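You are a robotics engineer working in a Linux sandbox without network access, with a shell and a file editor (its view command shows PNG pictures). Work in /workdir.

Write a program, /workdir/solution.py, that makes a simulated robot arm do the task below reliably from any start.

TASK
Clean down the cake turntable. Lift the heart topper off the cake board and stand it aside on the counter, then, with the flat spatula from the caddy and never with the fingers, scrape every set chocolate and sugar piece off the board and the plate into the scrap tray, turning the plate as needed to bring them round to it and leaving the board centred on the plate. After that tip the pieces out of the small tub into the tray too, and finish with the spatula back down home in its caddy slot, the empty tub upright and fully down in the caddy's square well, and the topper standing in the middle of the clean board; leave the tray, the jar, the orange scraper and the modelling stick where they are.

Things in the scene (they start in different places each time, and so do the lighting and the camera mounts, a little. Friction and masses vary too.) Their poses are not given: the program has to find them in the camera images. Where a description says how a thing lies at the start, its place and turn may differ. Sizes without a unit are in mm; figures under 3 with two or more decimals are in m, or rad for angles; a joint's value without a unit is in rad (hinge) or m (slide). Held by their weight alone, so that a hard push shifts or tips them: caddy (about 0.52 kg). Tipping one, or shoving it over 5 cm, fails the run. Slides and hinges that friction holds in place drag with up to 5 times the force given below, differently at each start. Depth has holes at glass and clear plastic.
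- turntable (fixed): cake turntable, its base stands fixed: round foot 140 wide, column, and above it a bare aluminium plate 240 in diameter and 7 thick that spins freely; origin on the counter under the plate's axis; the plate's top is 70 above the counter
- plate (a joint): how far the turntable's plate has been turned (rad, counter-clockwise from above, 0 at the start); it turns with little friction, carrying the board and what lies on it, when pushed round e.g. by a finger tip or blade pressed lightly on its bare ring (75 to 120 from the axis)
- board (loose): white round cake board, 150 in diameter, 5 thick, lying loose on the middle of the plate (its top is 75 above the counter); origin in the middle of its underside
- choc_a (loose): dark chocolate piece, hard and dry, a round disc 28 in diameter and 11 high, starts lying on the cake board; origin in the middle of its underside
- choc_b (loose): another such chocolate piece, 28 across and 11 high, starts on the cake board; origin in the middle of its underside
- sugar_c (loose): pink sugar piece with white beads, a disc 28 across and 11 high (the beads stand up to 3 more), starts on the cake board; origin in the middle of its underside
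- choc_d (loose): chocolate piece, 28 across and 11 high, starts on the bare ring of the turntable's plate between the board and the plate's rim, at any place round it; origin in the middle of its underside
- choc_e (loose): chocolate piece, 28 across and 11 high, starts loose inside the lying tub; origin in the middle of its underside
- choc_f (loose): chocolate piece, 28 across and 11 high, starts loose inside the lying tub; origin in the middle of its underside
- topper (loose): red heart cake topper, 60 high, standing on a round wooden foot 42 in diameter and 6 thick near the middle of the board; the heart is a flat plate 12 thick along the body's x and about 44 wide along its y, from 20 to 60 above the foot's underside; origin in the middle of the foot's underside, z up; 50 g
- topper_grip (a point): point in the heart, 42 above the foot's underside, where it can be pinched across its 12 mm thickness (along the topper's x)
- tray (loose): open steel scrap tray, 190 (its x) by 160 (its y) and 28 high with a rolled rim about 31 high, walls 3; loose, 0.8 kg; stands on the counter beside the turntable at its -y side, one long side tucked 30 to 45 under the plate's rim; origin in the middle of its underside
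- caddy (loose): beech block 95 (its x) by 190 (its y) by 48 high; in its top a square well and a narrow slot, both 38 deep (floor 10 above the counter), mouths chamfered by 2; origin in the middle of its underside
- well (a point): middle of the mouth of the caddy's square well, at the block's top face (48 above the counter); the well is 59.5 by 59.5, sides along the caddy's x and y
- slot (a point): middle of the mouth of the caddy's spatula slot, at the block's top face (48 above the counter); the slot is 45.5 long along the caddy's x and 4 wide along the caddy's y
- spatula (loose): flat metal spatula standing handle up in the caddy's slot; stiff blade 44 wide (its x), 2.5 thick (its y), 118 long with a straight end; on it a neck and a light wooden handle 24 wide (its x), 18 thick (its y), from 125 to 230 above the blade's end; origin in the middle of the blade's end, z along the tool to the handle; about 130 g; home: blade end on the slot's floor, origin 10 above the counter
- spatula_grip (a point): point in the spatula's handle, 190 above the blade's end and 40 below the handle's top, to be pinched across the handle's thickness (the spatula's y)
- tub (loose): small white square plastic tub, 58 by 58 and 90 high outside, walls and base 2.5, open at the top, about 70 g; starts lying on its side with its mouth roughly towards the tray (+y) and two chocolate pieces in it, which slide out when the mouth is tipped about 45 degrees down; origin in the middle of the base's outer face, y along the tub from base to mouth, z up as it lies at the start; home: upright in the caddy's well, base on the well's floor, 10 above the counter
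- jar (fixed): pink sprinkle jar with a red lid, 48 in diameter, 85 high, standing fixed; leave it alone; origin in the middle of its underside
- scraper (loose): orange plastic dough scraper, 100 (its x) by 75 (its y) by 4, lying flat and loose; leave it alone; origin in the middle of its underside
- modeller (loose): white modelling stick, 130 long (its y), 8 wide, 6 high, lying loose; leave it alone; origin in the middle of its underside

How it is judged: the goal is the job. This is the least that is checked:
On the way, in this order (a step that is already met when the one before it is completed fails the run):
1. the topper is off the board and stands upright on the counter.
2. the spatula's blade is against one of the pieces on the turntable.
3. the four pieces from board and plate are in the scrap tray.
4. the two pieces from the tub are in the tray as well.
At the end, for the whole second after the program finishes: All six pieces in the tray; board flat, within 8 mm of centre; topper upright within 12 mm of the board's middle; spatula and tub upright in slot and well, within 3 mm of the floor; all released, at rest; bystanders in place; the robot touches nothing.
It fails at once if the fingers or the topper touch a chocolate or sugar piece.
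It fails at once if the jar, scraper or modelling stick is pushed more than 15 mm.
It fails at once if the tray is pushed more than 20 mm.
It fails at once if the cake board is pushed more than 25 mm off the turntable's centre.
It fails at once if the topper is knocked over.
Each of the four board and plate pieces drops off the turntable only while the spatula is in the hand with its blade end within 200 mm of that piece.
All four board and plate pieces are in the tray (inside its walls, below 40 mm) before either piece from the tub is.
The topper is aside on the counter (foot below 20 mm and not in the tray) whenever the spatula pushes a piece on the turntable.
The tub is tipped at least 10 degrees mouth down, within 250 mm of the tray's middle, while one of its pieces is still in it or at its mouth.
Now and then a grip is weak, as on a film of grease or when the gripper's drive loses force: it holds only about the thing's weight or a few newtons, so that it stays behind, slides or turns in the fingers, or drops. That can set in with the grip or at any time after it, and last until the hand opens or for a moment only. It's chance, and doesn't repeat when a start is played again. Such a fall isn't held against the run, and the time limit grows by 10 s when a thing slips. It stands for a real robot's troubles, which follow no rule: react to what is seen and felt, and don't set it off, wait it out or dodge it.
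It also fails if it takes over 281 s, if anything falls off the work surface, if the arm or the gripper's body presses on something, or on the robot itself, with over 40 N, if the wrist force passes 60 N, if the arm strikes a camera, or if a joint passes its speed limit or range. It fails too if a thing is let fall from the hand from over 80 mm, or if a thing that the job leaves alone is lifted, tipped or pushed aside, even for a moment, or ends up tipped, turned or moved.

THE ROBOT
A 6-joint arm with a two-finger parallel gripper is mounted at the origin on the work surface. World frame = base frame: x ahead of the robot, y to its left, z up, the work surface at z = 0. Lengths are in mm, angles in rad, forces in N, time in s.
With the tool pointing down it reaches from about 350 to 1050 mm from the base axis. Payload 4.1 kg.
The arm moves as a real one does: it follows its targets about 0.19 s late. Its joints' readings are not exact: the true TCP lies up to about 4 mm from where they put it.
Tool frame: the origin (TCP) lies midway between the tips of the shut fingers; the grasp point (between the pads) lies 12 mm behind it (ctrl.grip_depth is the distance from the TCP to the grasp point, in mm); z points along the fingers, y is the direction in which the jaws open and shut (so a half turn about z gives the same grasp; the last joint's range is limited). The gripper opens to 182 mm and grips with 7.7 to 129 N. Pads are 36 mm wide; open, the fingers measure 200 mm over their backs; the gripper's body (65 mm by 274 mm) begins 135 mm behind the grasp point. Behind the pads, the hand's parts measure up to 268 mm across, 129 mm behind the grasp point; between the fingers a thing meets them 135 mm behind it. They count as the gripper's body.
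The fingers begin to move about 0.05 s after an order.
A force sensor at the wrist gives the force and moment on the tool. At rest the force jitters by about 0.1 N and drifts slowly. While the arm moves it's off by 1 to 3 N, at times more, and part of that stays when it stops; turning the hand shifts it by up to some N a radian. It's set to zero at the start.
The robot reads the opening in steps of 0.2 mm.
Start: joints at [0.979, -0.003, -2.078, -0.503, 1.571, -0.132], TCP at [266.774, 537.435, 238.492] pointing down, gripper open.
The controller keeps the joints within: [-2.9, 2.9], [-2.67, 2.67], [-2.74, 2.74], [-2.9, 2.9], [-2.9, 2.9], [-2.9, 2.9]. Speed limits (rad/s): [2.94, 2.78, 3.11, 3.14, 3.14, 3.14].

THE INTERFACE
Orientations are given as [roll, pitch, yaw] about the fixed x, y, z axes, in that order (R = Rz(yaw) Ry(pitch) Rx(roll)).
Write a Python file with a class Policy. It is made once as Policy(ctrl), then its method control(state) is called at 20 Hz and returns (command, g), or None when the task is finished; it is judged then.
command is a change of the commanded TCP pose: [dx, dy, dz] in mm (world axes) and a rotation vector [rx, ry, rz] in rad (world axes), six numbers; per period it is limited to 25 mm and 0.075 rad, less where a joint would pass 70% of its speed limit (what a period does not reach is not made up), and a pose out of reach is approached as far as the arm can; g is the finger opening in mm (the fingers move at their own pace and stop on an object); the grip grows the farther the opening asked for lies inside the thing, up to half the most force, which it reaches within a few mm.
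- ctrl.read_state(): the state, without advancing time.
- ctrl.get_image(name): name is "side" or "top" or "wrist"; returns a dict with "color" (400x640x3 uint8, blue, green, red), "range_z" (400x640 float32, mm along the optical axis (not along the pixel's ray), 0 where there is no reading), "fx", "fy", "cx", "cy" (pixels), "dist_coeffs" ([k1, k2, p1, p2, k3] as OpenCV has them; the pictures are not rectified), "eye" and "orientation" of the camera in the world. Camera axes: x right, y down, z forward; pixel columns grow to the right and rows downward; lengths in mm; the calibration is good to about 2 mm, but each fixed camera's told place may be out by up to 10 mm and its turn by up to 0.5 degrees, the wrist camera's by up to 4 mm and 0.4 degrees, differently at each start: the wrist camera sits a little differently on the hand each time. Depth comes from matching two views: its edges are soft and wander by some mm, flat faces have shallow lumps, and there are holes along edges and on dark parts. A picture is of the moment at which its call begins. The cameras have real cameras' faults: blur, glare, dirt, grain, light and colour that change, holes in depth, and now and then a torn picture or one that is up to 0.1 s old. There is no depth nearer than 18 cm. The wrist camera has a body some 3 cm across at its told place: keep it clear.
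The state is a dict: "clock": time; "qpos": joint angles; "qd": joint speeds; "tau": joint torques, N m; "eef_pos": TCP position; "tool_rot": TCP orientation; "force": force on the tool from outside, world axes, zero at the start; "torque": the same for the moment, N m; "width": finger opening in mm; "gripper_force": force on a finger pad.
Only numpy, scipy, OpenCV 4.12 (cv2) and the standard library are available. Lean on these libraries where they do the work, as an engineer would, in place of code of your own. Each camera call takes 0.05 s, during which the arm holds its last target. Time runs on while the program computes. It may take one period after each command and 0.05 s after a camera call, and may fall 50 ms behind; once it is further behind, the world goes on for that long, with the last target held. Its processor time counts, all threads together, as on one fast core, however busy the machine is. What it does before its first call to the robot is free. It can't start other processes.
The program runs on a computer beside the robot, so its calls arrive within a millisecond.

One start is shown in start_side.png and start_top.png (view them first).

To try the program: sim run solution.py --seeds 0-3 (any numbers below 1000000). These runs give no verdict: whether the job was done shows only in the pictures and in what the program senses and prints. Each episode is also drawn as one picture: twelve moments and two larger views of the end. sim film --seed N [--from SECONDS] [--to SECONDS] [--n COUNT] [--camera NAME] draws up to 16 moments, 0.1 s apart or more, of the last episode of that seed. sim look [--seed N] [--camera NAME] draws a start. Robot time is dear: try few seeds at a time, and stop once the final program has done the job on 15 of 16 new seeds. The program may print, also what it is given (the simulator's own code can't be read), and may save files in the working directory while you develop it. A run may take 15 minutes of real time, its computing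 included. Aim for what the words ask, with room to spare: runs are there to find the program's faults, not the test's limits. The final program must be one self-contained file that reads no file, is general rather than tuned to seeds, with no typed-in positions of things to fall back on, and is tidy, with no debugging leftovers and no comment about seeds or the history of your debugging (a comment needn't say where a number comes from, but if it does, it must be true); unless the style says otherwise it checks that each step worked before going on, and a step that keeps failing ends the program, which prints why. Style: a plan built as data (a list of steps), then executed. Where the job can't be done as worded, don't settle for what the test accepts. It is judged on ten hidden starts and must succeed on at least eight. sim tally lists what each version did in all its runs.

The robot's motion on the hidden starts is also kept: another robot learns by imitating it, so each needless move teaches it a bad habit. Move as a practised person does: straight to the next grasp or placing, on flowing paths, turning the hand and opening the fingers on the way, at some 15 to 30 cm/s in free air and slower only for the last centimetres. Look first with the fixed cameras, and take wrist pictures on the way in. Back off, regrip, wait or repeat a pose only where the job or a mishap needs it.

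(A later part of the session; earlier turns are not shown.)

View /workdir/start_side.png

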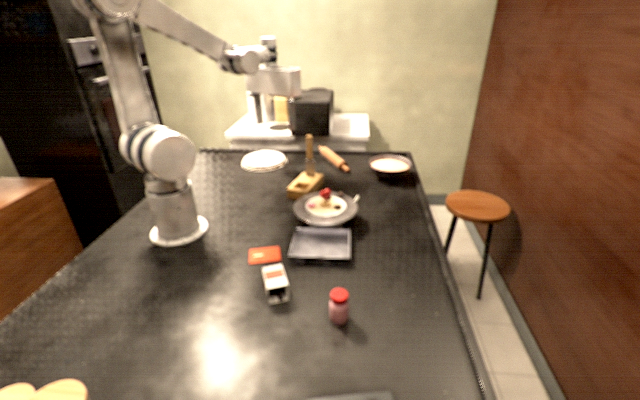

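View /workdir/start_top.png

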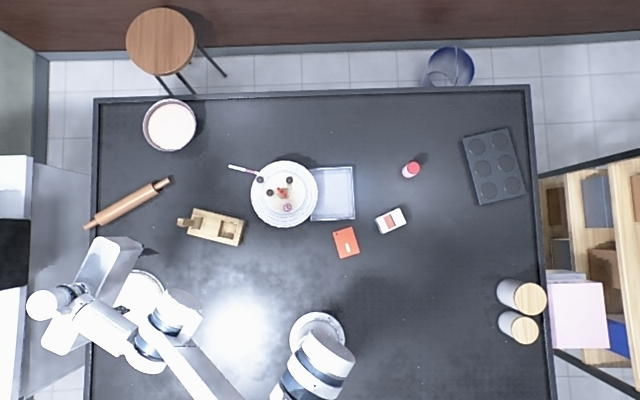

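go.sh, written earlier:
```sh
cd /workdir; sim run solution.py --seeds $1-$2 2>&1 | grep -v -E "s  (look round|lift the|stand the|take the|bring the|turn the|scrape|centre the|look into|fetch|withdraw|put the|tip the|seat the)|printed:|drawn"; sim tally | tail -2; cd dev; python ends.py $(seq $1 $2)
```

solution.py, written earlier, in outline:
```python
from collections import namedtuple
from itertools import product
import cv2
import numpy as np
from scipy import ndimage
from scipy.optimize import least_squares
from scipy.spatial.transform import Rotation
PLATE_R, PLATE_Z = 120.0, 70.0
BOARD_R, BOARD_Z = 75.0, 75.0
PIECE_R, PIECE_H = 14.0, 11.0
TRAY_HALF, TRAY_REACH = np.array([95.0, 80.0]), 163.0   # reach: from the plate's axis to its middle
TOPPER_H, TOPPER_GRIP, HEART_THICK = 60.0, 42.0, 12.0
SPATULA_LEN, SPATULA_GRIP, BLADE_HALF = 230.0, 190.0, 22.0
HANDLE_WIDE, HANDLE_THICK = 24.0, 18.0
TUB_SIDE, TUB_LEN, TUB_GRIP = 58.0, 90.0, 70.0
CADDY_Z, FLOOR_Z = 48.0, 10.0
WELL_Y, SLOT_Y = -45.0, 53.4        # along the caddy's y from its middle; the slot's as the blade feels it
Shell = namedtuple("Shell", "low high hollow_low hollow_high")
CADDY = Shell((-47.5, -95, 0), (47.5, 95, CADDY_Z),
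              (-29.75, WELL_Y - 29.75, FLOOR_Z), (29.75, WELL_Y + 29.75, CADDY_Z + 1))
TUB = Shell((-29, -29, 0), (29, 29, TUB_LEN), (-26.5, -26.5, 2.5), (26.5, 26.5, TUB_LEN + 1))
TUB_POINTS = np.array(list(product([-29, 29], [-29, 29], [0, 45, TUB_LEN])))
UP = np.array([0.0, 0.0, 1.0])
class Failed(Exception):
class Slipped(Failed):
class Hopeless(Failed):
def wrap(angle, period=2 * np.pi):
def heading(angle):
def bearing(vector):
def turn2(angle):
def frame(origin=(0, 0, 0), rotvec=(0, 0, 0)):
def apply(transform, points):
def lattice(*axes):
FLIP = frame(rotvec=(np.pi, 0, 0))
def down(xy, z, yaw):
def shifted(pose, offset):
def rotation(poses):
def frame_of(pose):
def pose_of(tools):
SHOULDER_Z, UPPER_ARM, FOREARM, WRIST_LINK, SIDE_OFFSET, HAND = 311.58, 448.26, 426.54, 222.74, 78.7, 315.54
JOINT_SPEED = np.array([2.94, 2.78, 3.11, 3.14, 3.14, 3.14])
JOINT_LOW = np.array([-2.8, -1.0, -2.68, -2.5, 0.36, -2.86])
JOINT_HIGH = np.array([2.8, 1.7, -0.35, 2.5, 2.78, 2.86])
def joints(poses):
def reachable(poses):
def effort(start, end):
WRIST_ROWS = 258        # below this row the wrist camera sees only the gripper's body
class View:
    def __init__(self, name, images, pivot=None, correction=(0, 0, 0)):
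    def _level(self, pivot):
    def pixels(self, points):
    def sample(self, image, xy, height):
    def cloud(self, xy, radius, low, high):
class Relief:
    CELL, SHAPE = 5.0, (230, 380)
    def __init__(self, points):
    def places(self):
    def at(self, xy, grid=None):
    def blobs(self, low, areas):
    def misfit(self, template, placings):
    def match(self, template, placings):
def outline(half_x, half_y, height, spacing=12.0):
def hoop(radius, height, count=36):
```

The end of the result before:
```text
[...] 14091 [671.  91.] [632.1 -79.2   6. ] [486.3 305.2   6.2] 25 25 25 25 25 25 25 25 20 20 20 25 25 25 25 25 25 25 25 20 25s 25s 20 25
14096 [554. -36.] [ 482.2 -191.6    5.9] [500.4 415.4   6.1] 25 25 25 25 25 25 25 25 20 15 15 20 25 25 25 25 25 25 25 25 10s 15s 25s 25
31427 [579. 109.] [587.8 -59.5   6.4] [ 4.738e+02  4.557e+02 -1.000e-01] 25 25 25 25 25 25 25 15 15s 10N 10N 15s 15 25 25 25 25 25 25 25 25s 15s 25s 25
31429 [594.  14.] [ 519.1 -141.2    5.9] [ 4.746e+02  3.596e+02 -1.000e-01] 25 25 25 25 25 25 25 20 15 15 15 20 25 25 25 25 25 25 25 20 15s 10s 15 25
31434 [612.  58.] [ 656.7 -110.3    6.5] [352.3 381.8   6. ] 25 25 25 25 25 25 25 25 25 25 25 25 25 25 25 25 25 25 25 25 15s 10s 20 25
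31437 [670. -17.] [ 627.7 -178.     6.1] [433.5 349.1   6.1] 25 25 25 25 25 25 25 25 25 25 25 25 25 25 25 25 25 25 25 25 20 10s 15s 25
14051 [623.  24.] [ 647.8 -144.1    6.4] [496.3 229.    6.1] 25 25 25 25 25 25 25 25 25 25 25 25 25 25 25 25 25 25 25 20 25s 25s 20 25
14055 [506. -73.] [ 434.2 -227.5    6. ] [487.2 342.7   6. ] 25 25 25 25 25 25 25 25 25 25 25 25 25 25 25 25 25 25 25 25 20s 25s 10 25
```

```bash
cd /workdir; sh dev/go.sh 24 27
```

View /workdir/pics/ends.png

```text
seed 24: ran (69.3 s)
  peaks (forces smoothed over 0.04 s; joint_speed as a share of its limit): {'wrist_N': 18.07, 'joint_speed': 0.53}
      68.0 s  board 1.0 mm off the plate's centre, topper 1.8 mm off the board's
      68.0 s  done
seed 25: ran (38.0 s, 0.1 s of it while the program computed)
  peaks (forces smoothed over 0.04 s; joint_speed as a share of its limit): {'wrist_N': 8.89, 'joint_speed': 0.32}
      36.5 s  could not take the tub: there is no free path
      36.5 s  could not take the tub: there is no free path
      36.5 s  could not take the tub: there is no free path
      36.5 s  could not take the tub: there is no free path
      36.5 s  could not take the tub: there is no free path
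      36.5 s  giving up
seed 26: ran (72.85 s, 0.1 s of it while the program computed)
  peaks (forces smoothed over 0.04 s; joint_speed as a share of its limit): {'wrist_N': 29.25, 'joint_speed': 0.54}
      71.5 s  board 2.2 mm off the plate's centre, topper 0.6 mm off the board's
      71.5 s  done
seed 27: ran (76.85 s)
  peaks (forces smoothed over 0.04 s; joint_speed as a share of its limit): {'wrist_N': 15.85, 'joint_speed': 0.53}
      18.1 s  could not scrape the pieces into the tray: the grip has gone weak
      50.2 s  could not tip the tub into the tray: the grip has gone weak
      75.5 s  board 1.2 mm off the plate's centre, topper 1.4 mm off the board's
      75.5 s  done
4 run
version 21, dev/devsol.py: 1 runs, on seeds 23; peak wrist force 42 N, highest fall 48 mm, largest shift of a thing to be left alone 0 mm
version 22, solution.py as it stands: 4 runs, on seeds 24-27; peak wrist force 29 N, highest fall 52 mm, largest shift of a thing to be left alone 0 mm
```

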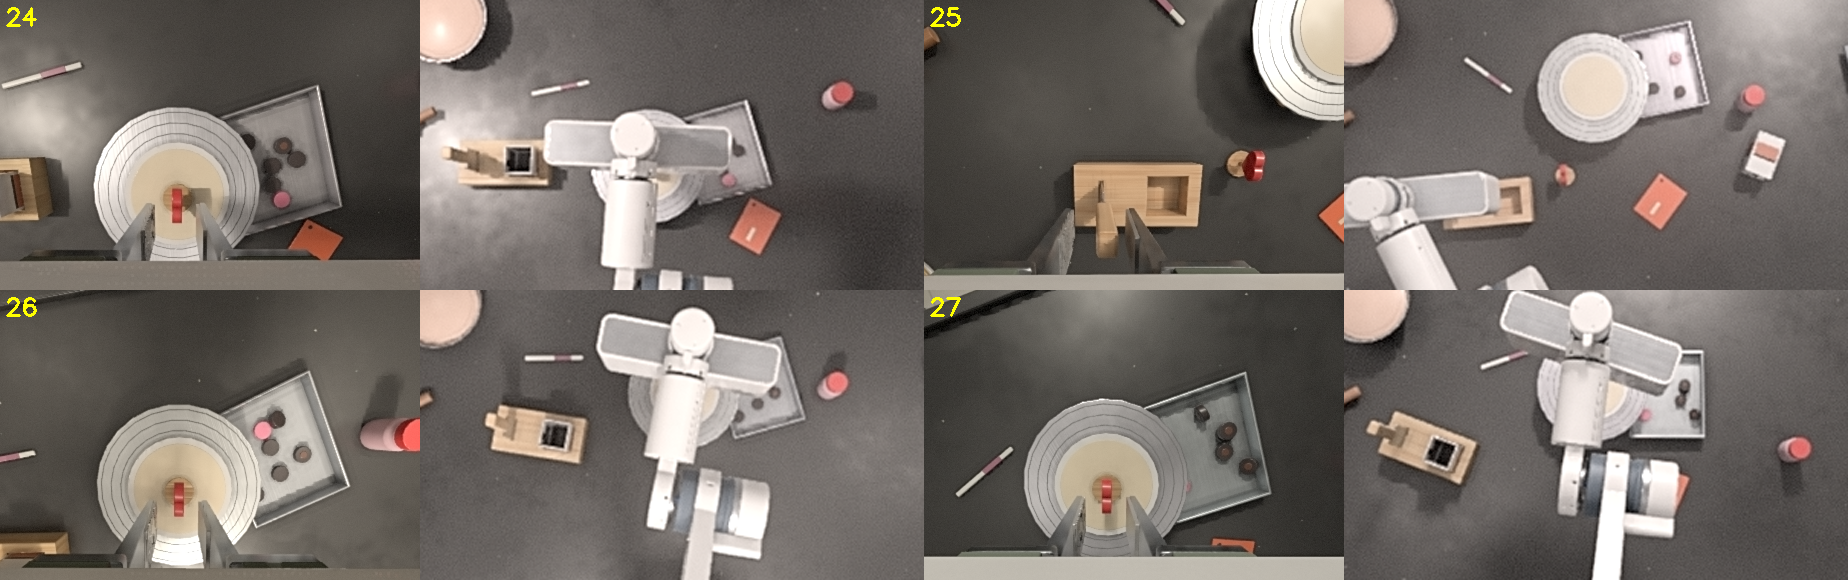

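```bash
cd /workdir/dev; cat > kin.py <<'EOF'
import pickle,glob,sys,time,copy,traceback,collections,numpy as np
sys.path.insert(0,'..')
import solution as S
from solution import *
from multiprocessing import Pool
def f(i): k=dict(i);k['range_z']=i['range_z'].astype(np.float32);return k
log,ims,off=pickle.load(open(glob.glob('../data/run_*14055*')[0],'rb'))
base=Scene(View('top',[f(i) for n,s,i in ims if n=='top'][:4]));st0=log[0][0];del log,ims
def scene(r):
    s=copy.deepcopy(base);U=r.uniform
    while 1:
        s.axis=np.array([U(490,690),U(-85,155)]);ty=U(-.55,.5);s.tray=np.r_[s.axis-U(155,175)*heading(ty+np.pi/2),ty]
        s.caddy=np.array([U(335,540),U(195,470),U(-.42,.15)]);m=np.array([U(340,600),U(-460,-225)]);jar=np.array([U(380,760),U(-500,-250)])
        def dr(p,pl,h):return np.linalg.norm(np.maximum(np.abs((p-pl[:2])@turn2(pl[2]))-h,0))
        if dr(s.axis,s.caddy,np.array([48,95]))>140 and dr(m,s.tray,TRAY_HALF)>75 and dr(jar,s.tray,TRAY_HALF)>50 and np.linalg.norm(jar-m)>115 and np.linalg.norm(m-s.axis)>200:break
    s.tub=lying_tub(np.r_[m,U(-3.14,3.14)],s.counter);s.board=s.axis.copy();s.topper=np.r_[s.axis+U(-10,10,2),U(-3,3)]
    P=s.relief.places();mid=(P[...,0]>250)&(P[...,0]<800)&(P[...,1]>-520)&(P[...,1]<520)
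    s.rest[mid]=0;s.rest[s._disc(jar,30)]=85
    taken=(~mid&(s.room<1))|(s.rest>0)|s._disc(s.axis,132)|s._rectangle(s.caddy,(60,108))|s._rectangle(s.tray,TRAY_HALF)|s._disc(m,65)|s._disc(np.array([U(300,450),U(-250,50)]),60)|s._rectangle(np.array([U(550,750),U(150,350),U(0,3)]),(8,68))
    s.room=cv2.distanceTransform(np.uint8(~taken),cv2.DIST_L2,5)*5
    s.counter=base.counter;s.aligned=True
    while 1:
        p=[s.axis+U(41,55)*heading(U(0,7)) for _ in range(3)]+[s.axis+99*heading(U(0,7))]
        if min(np.linalg.norm(a-b) for i,a in enumerate(p) for b in p[:i])>42:break
    return s,p
class C:grip_depth=12
class A(Arm):
    def send(s,pose,in_contact=False,mind_grip=True):
        s.target=s.sent=pose;s.speed=0.;s.state=dict(s.state,eef_pos=pose[:3].copy(),tool_rot=rotation(pose).as_euler('xyz'),width=s.held_width or s.opening,gripper_force=64.,clock=s.state['clock']+.05);s.poses.append(pose);yield 0
    def lower(s,*st,tare=True):
        yield from s.send(np.r_[s.target[:2],st[-1][0]+(6 if len(st)==4 else 7 if len(st)==1 else 0),s.target[3:]]);return True
    def press_along(s,poses,force):
        for p in poses:yield from s.send(p)
    def grip(s,w,load):s.held_width,s.load=w,load;yield from s.send(s.target)
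    def look(s,*a,**k):return V()
    def in_hand(s,v):return np.zeros((0,3))
class V:
    def cloud(s,*a):return np.full((200,3),240.)
class J(Job):
    def survey(s):
        s.spatula_yaw=s.handy_yaw(s.scene.slot(),s.scene.caddy[2],bearing(s.scene.axis),bearing(s.scene.axis));yield 0
    def see(s,measure,count=1,calm=0):
        yield from s.arm.settle();n=measure.__qualname__
        if s.scene.pieces is None and 'pieces' in n:s.scene.pieces=s.p
        if 'swivel' in s.__dict__.get('ctx',''):pass
        return {'take_spatula':0.,'seat_tub':0.,'check_tub':np.zeros(9),'stand_topper_on_board':(0,0)}.get(n.split('.')[1],V())
S.find_heart=lambda v,g,*a:np.r_[g,J.cur.arm.target[3]]
S.stripe_offset=lambda *a:12
def go(seed):
    r=np.random.default_rng(seed);arm=A(C,st0);arm.poses=[];j=J(arm);J.cur=j;j.scene,j.p=scene(r);s0=copy.deepcopy(j.scene);out=[]
    S.report=lambda a,t:out.append(t)
    plan=[PLAN[0]._replace(action=J.survey)]+PLAN[1:];worst=0;t=time.process_time();slow=None
    try:
        for _ in execute(plan,j):
            d=time.process_time()-t;t+=d
            if d>worst:worst,slow=d,out[-1]
    except Exception:out.append('could not EXC '+traceback.format_exc())
    q=joints(np.array(arm.poses));bad=np.any(np.abs(q)>[2.9,2.67,2.74,2.9,2.9,2.9],0)|(np.abs(np.diff(q,axis=0)).max(0)>.11)
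    return seed,out[-1]=='done',sorted(set(o for o in out if o.startswith('could'))),bad,arm.state['clock'],worst,slow,np.r_[s0.axis,s0.caddy,tub_middle(s0.tub),np.degrees(bearing(s0.tub[:2,2]))]
if __name__=='__main__':
  np.set_printoptions(suppress=True,precision=1,linewidth=200)
  with Pool(4) as p:R=p.map(go,range(int(sys.argv[1]),int(sys.argv[2])),1)
  for r in R:
    if not r[1] or r[3].any():print(r[0],r[1],r[2],np.nonzero(r[3])[0],r[7])
  print(sum(r[1] for r in R),len(R),collections.Counter(x for r in R for x in r[2]),'time',np.percentile([r[4] for r in R],[50,100]),'cpu',sorted([(round(r[5],2),r[6]) for r in R])[-5:])
EOF
export OMP_NUM_THREADS=1 OPENBLAS_NUM_THREADS=1; time python kin.py 0 300
```

```text
0 True [] [3] [ 617.4  -20.3  501.7  446.    -0.1  529.7 -332.2 -178.9]
1 True [] [3] [ 597.6   -5.9  428.   231.9   -0.2  392.9 -398.4   -5.3]
2 True [] [3] [ 542.3  -13.4  458.   395.4   -0.3  354.3 -395.4 -125.9]
3 True [] [3] [ 507.1  -28.2  354.3  314.1   -0.1  381.5 -287.4    6. ]
4 True [] [3] [ 678.6   37.7  459.5  298.5    0.   385.4 -255.2   -8.2]
5 True ['could not seat the tub in the well: the tub needs another grip'] [3] [ 651.   108.9  346.1  300.4   -0.2  351.8 -448.5  -95.5]
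6 True ['could not seat the tub in the well: the tub needs another grip'] [3] [ 597.6   -2.6  537.4  369.    -0.   425.8 -300.2  126. ]
7 True [] [3] [ 615.   130.3  396.5  435.2   -0.4  553.5 -272.7  -79.7]
8 True [] [3] [ 565.    35.5  427.2  270.9   -0.2  472.6 -327.2   47. ]
9 True [] [3] [ 687.5  151.7  480.2  347.5    0.1  363.3 -373.   105.4]
10 True ['could not seat the tub in the well: the tub needs another grip'] [3] [ 551.3  147.8  392.9  361.6   -0.2  516.4 -423.7   36.1]
11 True [] [3] [ 592.3   74.1  496.5  379.3   -0.1  552.4 -331.    19.3]
12 True [] [3] [ 674.6  126.3  468.1  434.7   -0.2  397.  -273.7 -107.5]
13 True ['could not seat the tub in the well: the tub needs another grip'] [3] [ 663.   120.3  350.8  455.3   -0.1  340.7 -246.1  112.9]
14 True [] [3] [ 641.9  136.5  368.7  421.6   -0.   389.7 -416.8   59.1]
15 True ['could not seat the tub in the well: the tub needs another grip'] [3] [ 583.5  147.1  409.1  356.6   -0.3  548.  -399.2  -91.1]
16 True [] [3] [ 629.1  -47.8  536.9  377.4   -0.3  442.7 -394.7   22. ]
17 True ['could not seat the tub in the well: the tub needs another grip'] [3] [ 603.4   23.5  417.2  250.9   -0.2  564.1 -378.   -94.7]
18 False ['could not take the tub: there is no free path'] [3] [ 647.4  -83.2  412.   346.4   -0.1  482.9 -368.9  134.4]
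19 False ['could not take the tub: there is no free path'] [3] [ 574.1  137.2  398.7  392.5    0.   480.1 -386.8  -22.8]
20 True [] [3] [ 544.1  -12.6  500.5  418.7   -0.4  425.8 -439.1   18.4]
21 True [] [3] [ 646.2   60.4  464.3  464.7   -0.2  369.2 -234.8   61.9]
22 True [] [3] [ 503.3   37.9  508.9  339.2    0.   486.9 -321.2   73.6]
23 True [] [3] [ 628.8   68.9  468.9  429.7   -0.3  396.7 -291.6  -54.3]
24 False ['could not take the tub: there is no free path'] [3] [ 556.1   12.2  450.7  351.7    0.1  362.5 -285.5  -32.4]
25 True [] [3] [ 673.4   -0.1  446.1  359.1    0.   412.4 -362.8   63.3]
26 True [] [3] [ 615.3   77.2  374.2  365.6   -0.2  413.9 -434.8  -69.2]
27 True [] [3] [ 629.5   -9.7  525.9  412.2   -0.4  391.7 -391.1 -114.5]
28 True [] [3] [ 660.4  127.4  345.3  285.6    0.1  587.2 -334.8  114.5]
29 True [] [3] [ 613.5  150.9  373.2  426.5   -0.2  347.4 -236.2   -2.4]
30 True [] [3] [ 537.2   18.   495.5  433.6   -0.2  368.5 -366.3   51.9]
31 True ['could not seat the tub in the well: the tub needs another grip'] [3] [ 670.6  -68.8  473.9  205.9   -0.4  385.9 -230.   174.1]
32 True ['could not seat the tub in the well: the tub needs another grip'] [3] [ 598.5   59.3  447.9  307.9   -0.3  350.5 -405.2 -176.8]
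33 True [] [3] [ 678.   -13.8  378.   264.1   -0.3  549.3 -265.1  -73.5]
34 True [] [3] [ 490.8  124.3  434.2  411.8    0.1  573.9 -337.6   64. ]
35 True [] [3] [ 683.9   77.6  508.4  329.3    0.1  425.5 -271.1 -143.2]
36 True [] [3] [ 526.1   10.6  475.   335.5   -0.1  567.6 -402.2  -32.9]
37 True [] [3] [ 630.8   73.8  400.4  318.8    0.1  356.8 -416.8   71.7]
38 True ['could not seat the tub in the well: the tub needs another grip'] [3] [ 535.2    4.   346.4  247.7   -0.4  400.6 -416.2   38.2]
39 True [] [3] [ 590.3   44.4  453.7  412.6   -0.3  399.6 -239.    57.3]
40 True [] [3] [ 636.    81.4  476.6  448.7   -0.1  428.  -318.6 -140.8]
41 True [] [1 3] [ 680.8   99.3  509.1  291.2   -0.1  496.6 -380.4  129.9]
42 True [] [3] [ 675.4   69.5  381.6  347.5   -0.4  555.2 -311.6  169.4]
43 True [] [1 3] [ 608.6  141.3  359.3  404.3   -0.3  428.9 -389.5  -17.6]
44 True [] [3] [ 572.3  140.5  339.   414.3    0.1  476.2 -413.7 -148.5]
45 True [] [3] [ 604.6   41.8  439.6  409.3    0.   494.6 -364.   122.4]
46 True ['could not seat the tub in the well: the tub needs another grip'] [3] [ 625.5   62.8  417.3  454.7   -0.   550.8 -424.5  -44.8]
47 True [] [3] [ 670.5  153.7  427.8  373.4    0.1  584.9 -232.9  -95. ]
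48 True [] [3] [ 567.5   58.   468.8  432.4   -0.1  477.3 -278.6 -149.1]
49 True ['could not seat the tub in the well: the tub needs another grip'] [3] [ 615.2    4.3  451.5  200.2   -0.3  545.4 -450.7 -168.1]
50 True [] [3] [ 569.5   -6.2  536.8  354.2    0.1  343.9 -319.1   74.3]
51 True ['could not seat the tub in the well: the tub needs another grip'] [3] [ 618.6  120.   411.6  263.5   -0.4  480.1 -294.1  173.6]
52 True [] [3] [ 613.2   52.8  447.8  461.3   -0.2  344.1 -402.7   -9.4]
53 True ['could not seat the tub in the well: the tub needs another grip'] [3] [ 550.3   59.   495.   441.6   -0.   360.8 -270.7 -172.6]
54 True [] [3] [ 534.5   39.5  352.7  320.2   -0.   373.4 -242.3   76.2]
55 True [] [1 3] [ 588.5  149.7  344.8  232.8   -0.   413.8 -416.4  -76. ]
56 True [] [3] [ 635.2  -80.9  446.6  259.8   -0.1  433.4 -321.6   33.6]
57 True [] [3] [ 681.9   56.3  383.5  442.5    0.1  535.3 -443.5   -2.2]
58 True [] [3] [ 544.   143.1  449.8  454.2    0.1  457.  -411.5   65.8]
59 True ['could not seat the tub in the well: the tub needs another grip'] [3] [ 607.5  113.3  373.2  239.1   -0.4  592.9 -435.6   74.3]
60 True [] [3] [ 530.2  -35.5  437.7  205.7   -0.1  595.9 -372.8  149.1]
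61 True [] [1 3] [ 610.9   52.6  430.3  216.4    0.1  345.2 -454.7  129.1]
62 True [] [3] [ 673.8  -66.9  523.2  297.2    0.   460.9 -383.    16.9]
63 True [] [1 3] [ 602.   153.1  376.1  242.4   -0.2  414.8 -362.8   -4.3]
64 True [] [3] [ 665.3  -30.9  396.4  399.5    0.   471.8 -344.9   57.1]
65 True [] [3] [ 684.5   71.9  421.7  459.9   -0.1  535.4 -266.3  -74.9]
66 True [] [3] [ 674.7   81.3  431.9  428.5   -0.4  453.8 -351.9   10.7]
67 True [] [3] [ 572.9  -54.5  457.6  313.6   -0.2  432.4 -439.2 -175.6]
68 True [] [1 3] [ 586.9  118.6  535.   385.5   -0.3  476.8 -316.1   89.6]
69 True [] [3] [ 606.1   41.4  432.7  419.6   -0.1  453.7 -458.    74.1]
70 False ['could not take the tub: there is no free path'] [3] [ 566.1   88.7  486.8  321.    -0.3  340.8 -275.7  -56. ]
71 True [] [3] [ 627.5   12.8  401.7  408.6    0.1  471.4 -355.3   32.2]
72 True [] [3] [ 559.7   79.   450.5  407.4   -0.1  544.7 -420.2   94.6]
73 True [] [3] [ 510.7   23.7  371.6  407.4   -0.2  549.6 -433.  -125.7]
74 True ['could not seat the tub in the well: the tub needs another grip'] [1 3] [ 668.9   40.   450.8  339.2   -0.4  534.6 -232.3  166.2]
75 True [] [3] [ 607.7   -4.7  424.7  264.5   -0.2  389.6 -424.5 -109.3]
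76 True ['could not seat the tub in the well: the tub needs another grip'] [3] [ 630.1  115.   352.   223.2   -0.4  422.9 -381.1   24.1]
77 True [] [3] [ 647.2   47.3  400.3  302.3    0.   363.6 -372.2   37.4]
78 True ['could not seat the tub in the well: the tub needs another grip'] [3] [ 573.8  134.6  411.3  351.6   -0.2  424.3 -323.5  -90.6]
79 True [] [3] [ 673.9  -67.8  352.9  229.6   -0.1  437.5 -435.7   42.7]
80 True [] [3] [ 550.4   61.1  396.3  343.5   -0.1  510.6 -284.4  -75.2]
81 True [] [3] [ 576.8  -34.2  426.1  333.3   -0.2  365.3 -394.6   78.2]
82 True [] [3] [ 689.5  120.1  418.8  453.2   -0.3  419.4 -236.2  -50.5]
83 True [] [3] [ 602.9   81.7  422.2  363.8    0.1  481.8 -234.6  -25.8]
84 False ['could not take the tub: there is no free path'] [3] [ 636.4  131.   381.6  397.1   -0.1  413.5 -393.5  -41.9]
85 True [] [3] [ 592.9  -66.1  377.5  279.9   -0.4  404.5 -392.   -35.9]
86 True [] [3] [ 613.1  -42.9  410.5  413.3    0.1  374.2 -365.   -81.2]
87 True ['could not seat the tub in the well: the tub needs another grip'] [3] [ 636.5   -8.5  531.1  286.3   -0.4  341.3 -292.6   96.8]
88 True [] [3] [ 625.3   61.7  391.2  445.7   -0.1  591.3 -386.1 -178. ]
89 True ['could not seat the tub in the well: the tub needs another grip'] [3] [ 679.4  129.2  365.9  400.9   -0.2  409.  -388.1  -50.8]
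90 True [] [1 3] [ 601.6  132.4  343.7  378.    -0.4  389.  -234.2   36. ]
91 True [] [3] [ 687.3   46.8  495.4  385.5   -0.1  447.2 -438.3  179.9]
92 True [] [3] [ 610.2  -66.8  342.8  430.8   -0.4  340.7 -310.3 -107.6]
93 True [] [3] [ 689.9  -49.1  526.7  260.2   -0.3  582.7 -449.4  -83.3]
94 True ['could not seat the tub in the well: the tub needs another grip'] [3] [ 651.6  124.6  405.9  336.    -0.3  384.7 -381.8  151.2]
95 True ['could not seat the tub in the well: the tub needs another grip'] [3] [ 598.3  134.2  419.1  326.1   -0.3  542.3 -273.6   -0. ]
96 True [] [3] [ 635.8   91.1  444.   383.3   -0.4  589.9 -246.4 -113.4]
97 True [] [3] [ 636.4  151.5  408.1  429.4   -0.1  544.1 -443.3   90.1]
98 True ['could not seat the tub in the well: the tub needs another grip'] [3] [ 678.7  119.3  352.8  291.2   -0.3  351.9 -391.7 -171.5]
99 True [] [3] [ 591.2   50.6  461.1  351.3   -0.3  484.2 -350.1  -91.4]
100 True [] [3] [ 657.    58.2  534.6  359.     0.   576.7 -298.3  -77.5]
101 True [] [3] [ 508.6  -63.1  371.7  351.3   -0.1  591.2 -352.3   52. ]
102 True [] [3] [ 559.1  102.   538.8  448.6   -0.3  493.4 -289.5   40.5]
103 True ['could not seat the tub in the well: the tub needs another grip'] [3] [ 638.    20.4  357.9  264.6   -0.4  579.8 -307.5  124.8]
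104 True [] [3] [ 657.7   81.1  411.9  402.3   -0.   447.4 -308.4   13.8]
105 True [] [3] [ 650.4    6.2  483.4  298.7   -0.2  506.1 -378.1    2.5]
106 True [] [3] [ 503.7  149.   345.6  391.1   -0.2  474.8 -297.6  -29.2]
107 False ['could not take the tub: there is no free path'] [3] [ 578.1   -1.3  438.2  262.1   -0.1  441.  -405.1  131.6]
108 True [] [3] [ 510.7  131.6  466.1  439.4   -0.1  417.1 -267.9 -127.2]
109 True [] [3] [ 594.1   74.8  498.6  458.8   -0.3  456.1 -309.    56. ]
110 True [] [3] [ 583.7  111.8  451.2  409.6   -0.   587.9 -383.5  118.6]
111 True [] [3] [ 520.7  -44.4  492.4  225.     0.   591.9 -402.    77.5]
112 True [] [3] [ 513.3  117.6  350.8  331.5    0.1  408.1 -386.5  115.9]
113 True [] [3] [ 504.1  -48.8  429.2  469.7   -0.1  384.3 -449.4   41. ]
114 True [] [3] [ 618.3  -42.   462.9  460.2    0.1  359.9 -456.9  176.1]
115 True [] [3] [ 526.1   25.   472.9  367.4    0.1  569.4 -306.   142.8]
116 True [] [3] [ 525.7  143.6  391.7  455.6   -0.1  498.4 -430.1 -108.4]
117 True [] [3] [ 553.1  -84.5  508.3  377.8   -0.2  463.3 -436.6   73.9]
118 True [] [1 3] [ 676.1  140.   443.7  205.1   -0.   581.3 -357.1  108.9]
119 True ['could not seat the tub in the well: the tub needs another grip'] [1 3] [ 681.2   90.7  490.1  201.6   -0.1  344.3 -328.4  137.1]
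120 True [] [3] [ 572.6  -32.7  463.4  304.4    0.   436.4 -432.9  -71.2]
121 True [] [3] [ 616.6  -13.5  456.7  413.1   -0.2  440.6 -409.7   61.8]
122 True [] [3] [ 655.1  -42.9  503.6  334.     0.   359.6 -246.9   48.8]
123 True [] [1 3] [ 539.   112.8  464.1  450.    -0.3  547.8 -338.2   -0.8]
124 False ['could not take the tub: there is no free path'] [3] [ 571.2  -18.8  365.5  290.8   -0.1  598.5 -416.5  -18.7]
125 True [] [3] [ 660.3   33.5  355.7  409.6    0.   566.5 -384.3   84.1]
126 True [] [3] [ 670.7  137.4  425.4  442.8    0.   398.8 -273.4   62.2]
127 True [] [3] [ 645.2  112.8  431.1  462.1   -0.2  567.6 -332.4  126.4]
128 True [] [3] [ 559.3  111.7  386.5  464.    -0.4  421.  -454.3   13.4]
129 True ['could not seat the tub in the well: the tub needs another grip'] [3] [ 566.9  -28.9  494.1  413.     0.1  432.9 -244.4  167. ]
130 True ['could not seat the tub in the well: the tub needs another grip'] [3] [ 642.1   82.6  433.3  326.7   -0.2  543.8 -272.3   39.5]
131 True [] [3] [ 619.3   59.3  351.8  466.     0.1  490.2 -310.8   71.2]
132 True [] [3] [ 683.4  -35.4  376.9  403.6   -0.3  587.2 -458.6  -98.2]
133 True ['could not seat the tub in the well: the tub needs another grip'] [3] [ 544.3   -2.2  368.8  442.4    0.1  356.5 -282.6   91.3]
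134 True [] [1 3] [ 560.   104.1  467.1  450.9   -0.4  507.1 -416.6 -165.5]
135 True [] [3] [ 599.6  -17.6  380.8  245.7    0.1  470.9 -255.5 -120.8]
136 True [] [3] [ 515.5  -68.1  506.4  334.2    0.1  395.6 -418.8 -124.6]
137 True [] [1 3] [ 581.9   57.   341.5  197.1    0.1  358.3 -426.4  172. ]
138 True [] [3] [ 604.6  103.5  512.   357.9   -0.   383.9 -441.   -84.9]
139 True [] [3] [ 617.5  141.   402.4  469.2    0.   466.2 -398.7 -157.1]
140 True [] [3] [ 623.5   64.1  459.1  348.6   -0.2  397.  -420.5   75.4]
141 True ['could not seat the tub in the well: the tub needs another grip'] [3] [ 637.3  154.4  445.6  360.1   -0.2  416.5 -334.4  -34.7]
142 True [] [3] [ 594.6   -5.8  366.6  452.    -0.1  394.3 -447.2   -0.2]
143 True [] [3] [ 647.2   -9.4  531.2  373.1   -0.2  447.1 -394.9   87.8]
144 True [] [3] [ 507.   -26.2  436.6  405.     0.1  402.7 -409.2 -126.6]
145 True [] [3] [ 610.1  -20.5  515.5  382.4   -0.3  540.4 -398.   -26.8]
146 True ['could not seat the tub in the well: the tub needs another grip'] [3] [ 650.1    6.   520.4  238.7   -0.4  528.2 -440.2  -59.9]
147 True [] [1 3] [ 495.9  120.7  472.5  453.5   -0.4  529.9 -404.9  -25.2]
148 True [] [3] [ 617.5   47.   414.2  454.6    0.1  397.1 -316.   179.6]
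149 True [] [3] [ 518.4  143.6  378.7  416.5    0.1  494.8 -458.8 -104.3]
150 True [] [3] [ 491.   138.4  475.7  396.4    0.1  367.9 -387.4   39.8]
151 True [] [3] [ 588.4    1.4  431.8  326.7   -0.4  575.2 -358.1  161.8]
152 True [] [3] [ 533.7  -22.5  446.1  412.     0.1  436.8 -383.4   54.6]
153 True [] [3] [ 607.5   11.2  415.8  359.8   -0.   530.4 -433.8 -161.9]
154 False ['could not take the tub: there is no free path'] [3] [ 676.4  -45.7  349.   374.8   -0.2  468.3 -305.9  109.9]
155 True ['could not seat the tub in the well: the tub needs another grip'] [1 3] [ 685.1   42.2  486.3  312.2   -0.4  564.3 -395.2   35.6]
156 True [] [3] [ 574.5  -54.8  498.   299.8   -0.2  379.9 -273.7 -115.5]
157 False ['could not seat the tub in the well: there is no free path'] [3] [ 542.6  121.9  402.8  443.3   -0.4  526.9 -257.7 -156.2]
158 True [] [3] [ 683.8  101.9  487.4  466.    -0.2  597.3 -426.2 -140.3]
159 True [] [3] [ 507.1  -46.4  450.7  396.     0.1  524.5 -429.5  -95.7]
160 True [] [3] [ 600.9   56.6  464.8  294.8   -0.2  342.4 -348.  -122.8]
161 True [] [1 3] [ 627.8   94.2  426.2  213.     0.   503.6 -390.8  -90.8]
162 True [] [3] [ 521.6   41.3  444.2  298.4   -0.4  481.7 -454.2   93.4]
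163 True [] [3] [ 683.3  -37.5  512.7  310.8    0.1  538.8 -260.4   59.9]
164 True [] [3] [ 566.1    2.2  487.3  306.7   -0.3  347.5 -353.3  -22.3]
165 True ['could not seat the tub in the well: the tub needs another grip'] [3] [ 689.8   79.3  512.4  335.6   -0.3  520.3 -226.6   62.5]
166 True [] [3] [ 633.2  -44.3  528.2  380.    -0.2  378.8 -380.8  166. ]
167 True [] [3] [ 591.3   47.5  387.6  325.6   -0.3  422.6 -369.7 -161.3]
168 True [] [3] [ 621.7  -34.8  363.6  235.8    0.1  471.8 -373.2   60.4]
169 True [] [3] [ 553.    39.5  491.5  442.4    0.1  365.  -375.7  -68.7]
170 True ['could not seat the tub in the well: the tub needs another grip'] [3] [ 647.5  145.   373.2  462.7   -0.4  354.4 -305.1  141.8]
171 True [] [3] [ 510.5   97.2  503.4  346.    -0.2  455.5 -250.1  106.4]
172 True [] [3] [ 568.6   87.6  353.4  428.     0.1  406.3 -230.     0.5]
173 True ['could not seat the tub in the well: the tub needs another grip'] [3] [ 599.4   89.3  398.7  294.1   -0.1  403.  -404.2 -122.7]
174 True [] [3] [ 674.2  114.8  358.1  343.4    0.1  572.9 -261.1  151.6]
175 True [] [3] [ 602.7   41.3  357.9  281.6    0.   398.9 -401.1   98.8]
176 True [] [3] [ 671.8  -49.5  503.5  293.9    0.   387.2 -410.    52.2]
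177 True [] [3] [ 561.6   93.8  436.8  395.6   -0.1  369.4 -385.5  -19.7]
178 True [] [3] [ 674.1  -28.4  429.7  395.6   -0.1  430.4 -242.9   68.2]
179 True [] [1 3] [ 673.6  140.7  485.5  234.    -0.2  568.4 -367.8 -178. ]
180 True [] [3] [ 605.2   75.3  371.4  340.    -0.3  590.2 -258.   -63.2]
181 True [] [3] [ 679.6   21.7  532.9  408.9   -0.4  365.4 -428.5   26.8]
182 True [] [3] [ 542.7  100.2  438.6  363.9   -0.1  520.3 -254.4 -151.2]
183 True [] [3] [ 680.3  131.6  493.2  400.1    0.1  434.2 -377.4  -55.8]
184 True [] [3] [ 614.5  -82.8  451.1  403.9   -0.1  526.9 -442.6  103.4]
185 True ['could not seat the tub in the well: the tub needs another grip'] [3] [ 533.9   43.8  401.1  245.    -0.4  419.2 -294.2 -127.4]
186 True [] [3] [ 599.5   67.3  460.1  457.4   -0.3  472.3 -349.4  144.6]
187 True ['could not seat the tub in the well: the tub needs another grip'] [3] [ 546.3  124.   361.1  294.2   -0.4  493.8 -436.3 -150.8]
188 True [] [3] [ 651.4   20.   431.8  455.8    0.   365.6 -231.9 -107.2]
189 True [] [3] [ 585.5   85.7  346.6  359.9    0.1  588.8 -392.    54.3]
190 True ['could not seat the tub in the well: the tub needs another grip'] [3] [ 596.3  -65.   455.7  439.6   -0.1  371.  -285.   146.5]
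191 True ['could not seat the tub in the well: the tub needs another grip'] [3] [ 646.8   60.1  469.8  266.9   -0.4  582.2 -448.9  -80.1]
192 True [] [3] [ 621.8   60.4  532.5  373.8   -0.3  505.8 -430.2  -97.8]
193 True [] [3] [ 529.3   10.9  459.6  291.3   -0.   589.7 -421.   110. ]
194 True [] [3] [ 662.9  122.8  430.4  457.9   -0.2  419.7 -238.4 -140.3]
195 True ['could not seat the tub in the well: the tub needs another grip'] [3] [ 524.   -48.   498.3  297.5   -0.4  374.2 -291.1  134.2]
196 True [] [1 3] [ 656.    60.1  426.8  202.4   -0.   439.2 -304.4  -62.7]
197 True [] [3] [ 676.9  103.5  400.9  438.4    0.1  345.7 -458.1 -150.3]
198 True [] [3] [ 649.7  112.2  496.   442.7   -0.2  386.9 -398.4  -69.8]
199 True [] [3] [ 624.8   60.7  447.4  469.4   -0.3  358.1 -376.8  151.8]
200 True [] [3] [ 642.8   93.   392.5  428.3   -0.1  506.5 -403.5   -5.5]
201 True [] [3] [ 688.1   43.8  475.2  337.9   -0.3  481.1 -251.1   21.2]
202 True [] [3] [ 559.3   21.5  396.6  316.    -0.1  557.6 -410.1  100.1]
203 True [] [3] [ 646.2   -2.4  400.   432.1   -0.1  454.2 -292.1 -136.8]
204 True ['could not seat the tub in the well: the tub needs another grip'] [3] [ 597.3  109.9  337.1  250.5   -0.4  410.8 -231.8 -161.1]
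205 True [] [3] [ 611.5   23.1  527.8  315.9   -0.3  507.4 -258.6   -7.4]
206 True [] [3] [ 662.4    8.2  517.7  224.4    0.1  563.7 -312.6  162.8]
207 True [] [3] [ 545.3   33.8  501.3  326.9    0.1  414.4 -304.3   31. ]
208 True [] [3] [ 680.8   78.7  524.9  412.3    0.1  585.9 -396.2  147.8]
209 True [] [3] [ 547.    55.1  363.5  398.8    0.   524.6 -434.1  159.8]
210 True [] [3] [ 634.4   79.1  338.2  350.7   -0.2  459.9 -269.7  157.6]
211 True [] [3] [ 579.3    5.6  401.5  468.7    0.1  486.7 -435.1 -123.5]
212 True [] [3] [ 689.3   57.   499.8  336.2    0.   443.8 -230.8  -23.9]
213 True [] [3] [ 620.2   84.3  416.2  424.7    0.1  362.4 -397.8  108.7]
214 True [] [3] [ 508.9   16.1  431.   422.3    0.1  345.2 -353.3 -102.1]
215 True [] [3] [ 672.2  -74.   442.3  216.4   -0.2  490.7 -254.2  -97.3]
216 True ['could not seat the tub in the well: the tub needs another grip'] [3] [ 633.8  144.2  397.5  268.6   -0.4  445.3 -454.9   42.7]
217 True [] [3] [ 661.7   89.   405.1  444.1   -0.   526.1 -246.9   76.6]
218 True ['could not seat the tub in the well: the tub needs another grip'] [3] [ 686.1   58.6  367.7  266.4   -0.3  371.6 -288.7   -3.7]
219 True [] [3] [ 627.6  -14.6  380.9  419.4   -0.4  384.6 -290.8 -171.2]
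220 False ['could not seat the tub in the well: there is no free path'] [3] [ 542.9  115.4  511.4  429.    -0.3  496.7 -263.7   45.7]
221 True [] [3] [ 581.   -22.   400.3  436.5   -0.2  392.  -436.3  150.5]
222 True [] [3] [ 636.7  -10.   532.4  258.7   -0.1  423.7 -380.2  179.2]
223 True [] [1 3] [ 667.3   13.4  478.2  251.    -0.2  508.5 -382.2  150.4]
224 True [] [3] [ 598.2  -24.2  497.5  369.7   -0.3  581.1 -377.9  152.4]
225 True [] [3] [ 610.5   18.8  469.6  444.1   -0.2  529.9 -377.6 -159.2]
226 True [] [3] [ 605.2   91.7  437.6  402.2    0.1  402.1 -448.2  -85.9]
227 True [] [3] [ 589.4   32.6  509.8  290.3   -0.4  592.4 -430.6  146.2]
228 True [] [3] [ 622.3   23.3  488.6  282.4   -0.2  590.3 -434.6  -37.3]
229 True [] [1 3] [ 666.3  135.   462.2  302.6   -0.   430.6 -365.6 -176.3]
230 True [] [3] [ 491.7   38.9  417.2  449.3    0.1  574.2 -382.3 -152.7]
231 True ['could not seat the tub in the well: the tub needs another grip'] [3] [ 599.6  123.9  448.   311.9   -0.1  375.3 -242.8  127. ]
232 True ['could not seat the tub in the well: the tub needs another grip'] [3] [ 564.3   67.   411.7  265.6   -0.1  519.  -324.2    4.9]
233 True [] [3] [ 508.9   54.   365.5  395.9   -0.4  437.8 -410.6  115.4]
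234 True [] [3] [ 663.9  -43.5  444.4  201.8    0.1  478.9 -281.   -67.1]
235 True [] [3] [ 548.   118.1  373.6  379.7   -0.   400.7 -243.5 -155. ]
236 True [] [3] [ 655.5   -9.5  416.9  359.2   -0.4  492.6 -414.9  -55.8]
237 True [] [3] [ 643.8   68.9  444.3  409.3   -0.3  473.5 -330.4 -122.4]
238 True [] [3] [ 572.4  119.9  508.4  376.5   -0.   430.1 -295.5  -78.1]
239 True [] [3] [ 586.6   62.1  424.9  463.2   -0.3  343.5 -243.3  -49.2]
240 True [] [3] [ 548.3  136.1  414.9  348.6   -0.   380.5 -315.1   26.5]
241 True [] [3] [ 612.9   60.2  495.9  427.9   -0.   440.7 -348.1   21.7]
242 True [] [3] [ 554.    79.5  361.   385.7   -0.4  412.7 -245.5  -21.6]
243 False ['could not take the tub: there is no free path'] [3] [ 584.1  125.8  394.4  285.2   -0.2  538.  -286.8  154.9]
244 True [] [3] [ 525.5  105.3  510.2  361.1   -0.2  412.  -320.5  -63.9]
245 True [] [3] [ 671.3   63.1  492.7  373.2   -0.3  496.4 -423.5   11.2]
246 True [] [3] [ 540.5   -8.5  492.6  253.6    0.1  591.9 -429.5  -94.4]
247 True ['could not seat the tub in the well: the tub needs another grip'] [3] [ 587.1  112.6  380.3  319.7   -0.2  400.3 -256.8   79.5]
248 True [] [3] [ 594.2    1.   400.5  462.1    0.1  408.3 -387.5   48.1]
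249 True [] [3] [ 679.8  151.   512.   445.2   -0.4  429.1 -418.1  -18.8]
250 True [] [3] [ 530.8   72.3  339.7  422.4   -0.3  478.9 -266.9  -87.4]
251 True [] [3] [ 659.5  -80.7  365.5  327.8   -0.1  377.8 -450.2   41.5]
252 True [] [3] [ 602.5   40.6  426.3  348.7    0.   397.1 -446.   178.9]
253 True [] [3] [ 541.    67.7  337.5  391.4   -0.   420.9 -415.2  -78.3]
254 True [] [3] [ 578.9   40.6  453.7  325.9    0.1  536.2 -299.4 -142.7]
255 True [] [3] [ 628.6   22.9  432.7  376.3   -0.2  381.9 -381.8  -62.2]
256 True ['could not seat the tub in the well: the tub needs another grip'] [3] [ 633.2  152.4  365.4  290.7   -0.3  589.1 -324.8   92.7]
257 True [] [3] [ 597.3   -4.2  381.6  435.4    0.1  591.7 -344.1 -134. ]
258 True [] [3] [ 560.3  125.7  448.2  437.3   -0.1  478.1 -371.5 -124.3]
259 True [] [3] [ 609.9   43.7  398.6  427.2   -0.4  512.1 -334.    47. ]
260 True [] [3] [ 620.3   27.1  478.2  333.7    0.1  553.8 -335.8  -68. ]
261 True [] [3] [ 601.9  106.2  446.   370.8   -0.1  358.5 -349.6  -39.8]
262 True [] [3] [ 650.5   31.8  502.9  314.1   -0.3  582.2 -349.5   91.2]
263 True [] [1 3] [ 559.5  131.7  511.   448.2   -0.4  512.3 -248.3 -163.6]
264 True ['could not seat the tub in the well: the tub needs another grip'] [3] [ 675.4   19.   419.1  282.1   -0.4  557.1 -307.3   91.9]
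265 True [] [3] [ 683.9   64.4  400.3  317.     0.1  552.2 -279.3   71.1]
266 True [] [3] [ 540.2  139.6  502.   439.7    0.   353.9 -255.2   43.7]
267 True [] [3] [ 605.6    7.8  444.7  405.3   -0.1  581.7 -393.  -146.7]
268 True [] [3] [ 682.5   40.7  514.6  391.4   -0.1  384.8 -405.3   51.9]
269 True ['could not seat the tub in the well: the tub needs another grip'] [3] [ 589.    98.7  410.5  226.2   -0.4  571.5 -413.7 -101.1]
270 True [] [3] [ 655.7  -12.9  406.8  380.1   -0.4  409.4 -441.7  105.1]
271 True ['could not seat the tub in the well: the tub needs another grip'] [3] [ 646.4  118.1  374.5  335.4   -0.2  412.4 -441.3   -3.8]
272 True [] [3] [ 609.6  -11.2  367.8  364.6    0.   501.9 -346.7   26.8]
273 True ['could not seat the tub in the well: the tub needs another grip'] [3] [ 528.4  109.6  534.2  419.1    0.1  451.7 -247.5  118.3]
274 True [] [3] [ 685.2  -30.2  451.7  373.4   -0.4  525.6 -443.3 -138.9]
275 True ['could not seat the tub in the well: the tub needs another grip'] [3] [ 626.8   46.   463.1  318.    -0.3  442.  -243.3 -178.2]
276 True [] [3] [ 557.4  122.9  418.2  337.5   -0.1  493.4 -252.6 -161.8]
277 True [] [3] [ 592.7  -26.8  457.2  350.1   -0.3  379.8 -345.1 -159.4]
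278 True [] [3] [ 632.2   45.8  347.7  358.8   -0.   528.7 -305.  -162.1]
279 True ['could not seat the tub in the well: the tub needs another grip'] [3] [ 588.   142.8  337.3  313.3   -0.   500.6 -273.9 -163.2]
280 True ['could not seat the tub in the well: the tub needs another grip'] [3] [ 689.5   89.7  506.8  312.3   -0.2  403.8 -285.1   54.1]
281 True [] [3] [ 578.8  132.6  408.3  383.5    0.1  354.2 -417.3  149.4]
282 True [] [3] [ 677.2   38.6  534.2  265.2   -0.   547.2 -295.4  145.6]
283 True [] [3] [ 639.1   -8.2  463.3  303.6    0.1  436.4 -262.4   40.9]
284 True ['could not seat the tub in the well: the tub needs another grip'] [3] [ 613.8  124.5  390.2  296.    -0.1  552.  -412.4 -110.7]
285 True ['could not seat the tub in the well: the tub needs another grip'] [3] [ 609.5  -42.   453.1  226.4   -0.4  509.3 -355.4 -140.3]
286 True [] [3] [ 567.8   -6.8  364.6  202.     0.1  543.1 -357.4  -95.2]
287 True [] [3] [ 660.3   86.4  497.1  455.    -0.2  499.7 -458.1   47.1]
288 True [] [3] [ 527.3  -13.8  436.7  216.2   -0.4  412.6 -379.7  174.8]
289 True [] [3] [ 658.6  -61.9  518.3  326.5   -0.3  356.2 -427.7   63.1]
290 True [] [1 3] [ 683.8  145.8  460.   268.7    0.1  536.3 -360.9   86.6]
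291 True [] [1 3] [ 624.6   66.1  417.9  204.8   -0.1  476.1 -257.8   -6.2]
292 True [] [3] [ 669.8   44.2  384.2  328.1    0.   370.2 -238.7  -10.4]
293 True [] [1 3] [ 628.5  117.3  524.1  445.2   -0.3  443.1 -307.1   39.3]
294 True [] [3] [ 528.1  -77.8  360.6  296.1    0.1  359.9 -369.6    9.6]
295 True [] [3] [ 538.7  -83.1  427.7  430.3    0.1  410.9 -385.9   26.9]
296 True [] [1 3] [ 593.2   84.3  390.6  240.7   -0.   416.8 -359.    67.9]
297 True [] [3] [ 512.7   14.8  339.3  311.    -0.2  398.2 -437.3   15.7]
298 False ['could not seat the tub in the well: there is no free path'] [3] [ 593.5   64.8  447.2  362.5   -0.4  421.7 -313.1 -162.2]
299 True [] [3] [ 649.1   95.   350.4  463.3   -0.2  435.9 -434.   -37.1]
288 300 Counter({'could not seat the tub in the well: the tub needs another grip': 54, 'could not take the tub: there is no free path': 9, 'could not seat the tub in the well: there is no free path': 3}) time [55.7 66.9] cpu [(0.4, 'take the tub'), (0.41, 'take the tub'), (0.43, 'take the tub'), (0.43, 'take the tub'), (0.45, 'take the tub')]

real	0m49.092s
user	3m7.222s
sys	0m1.416s
```

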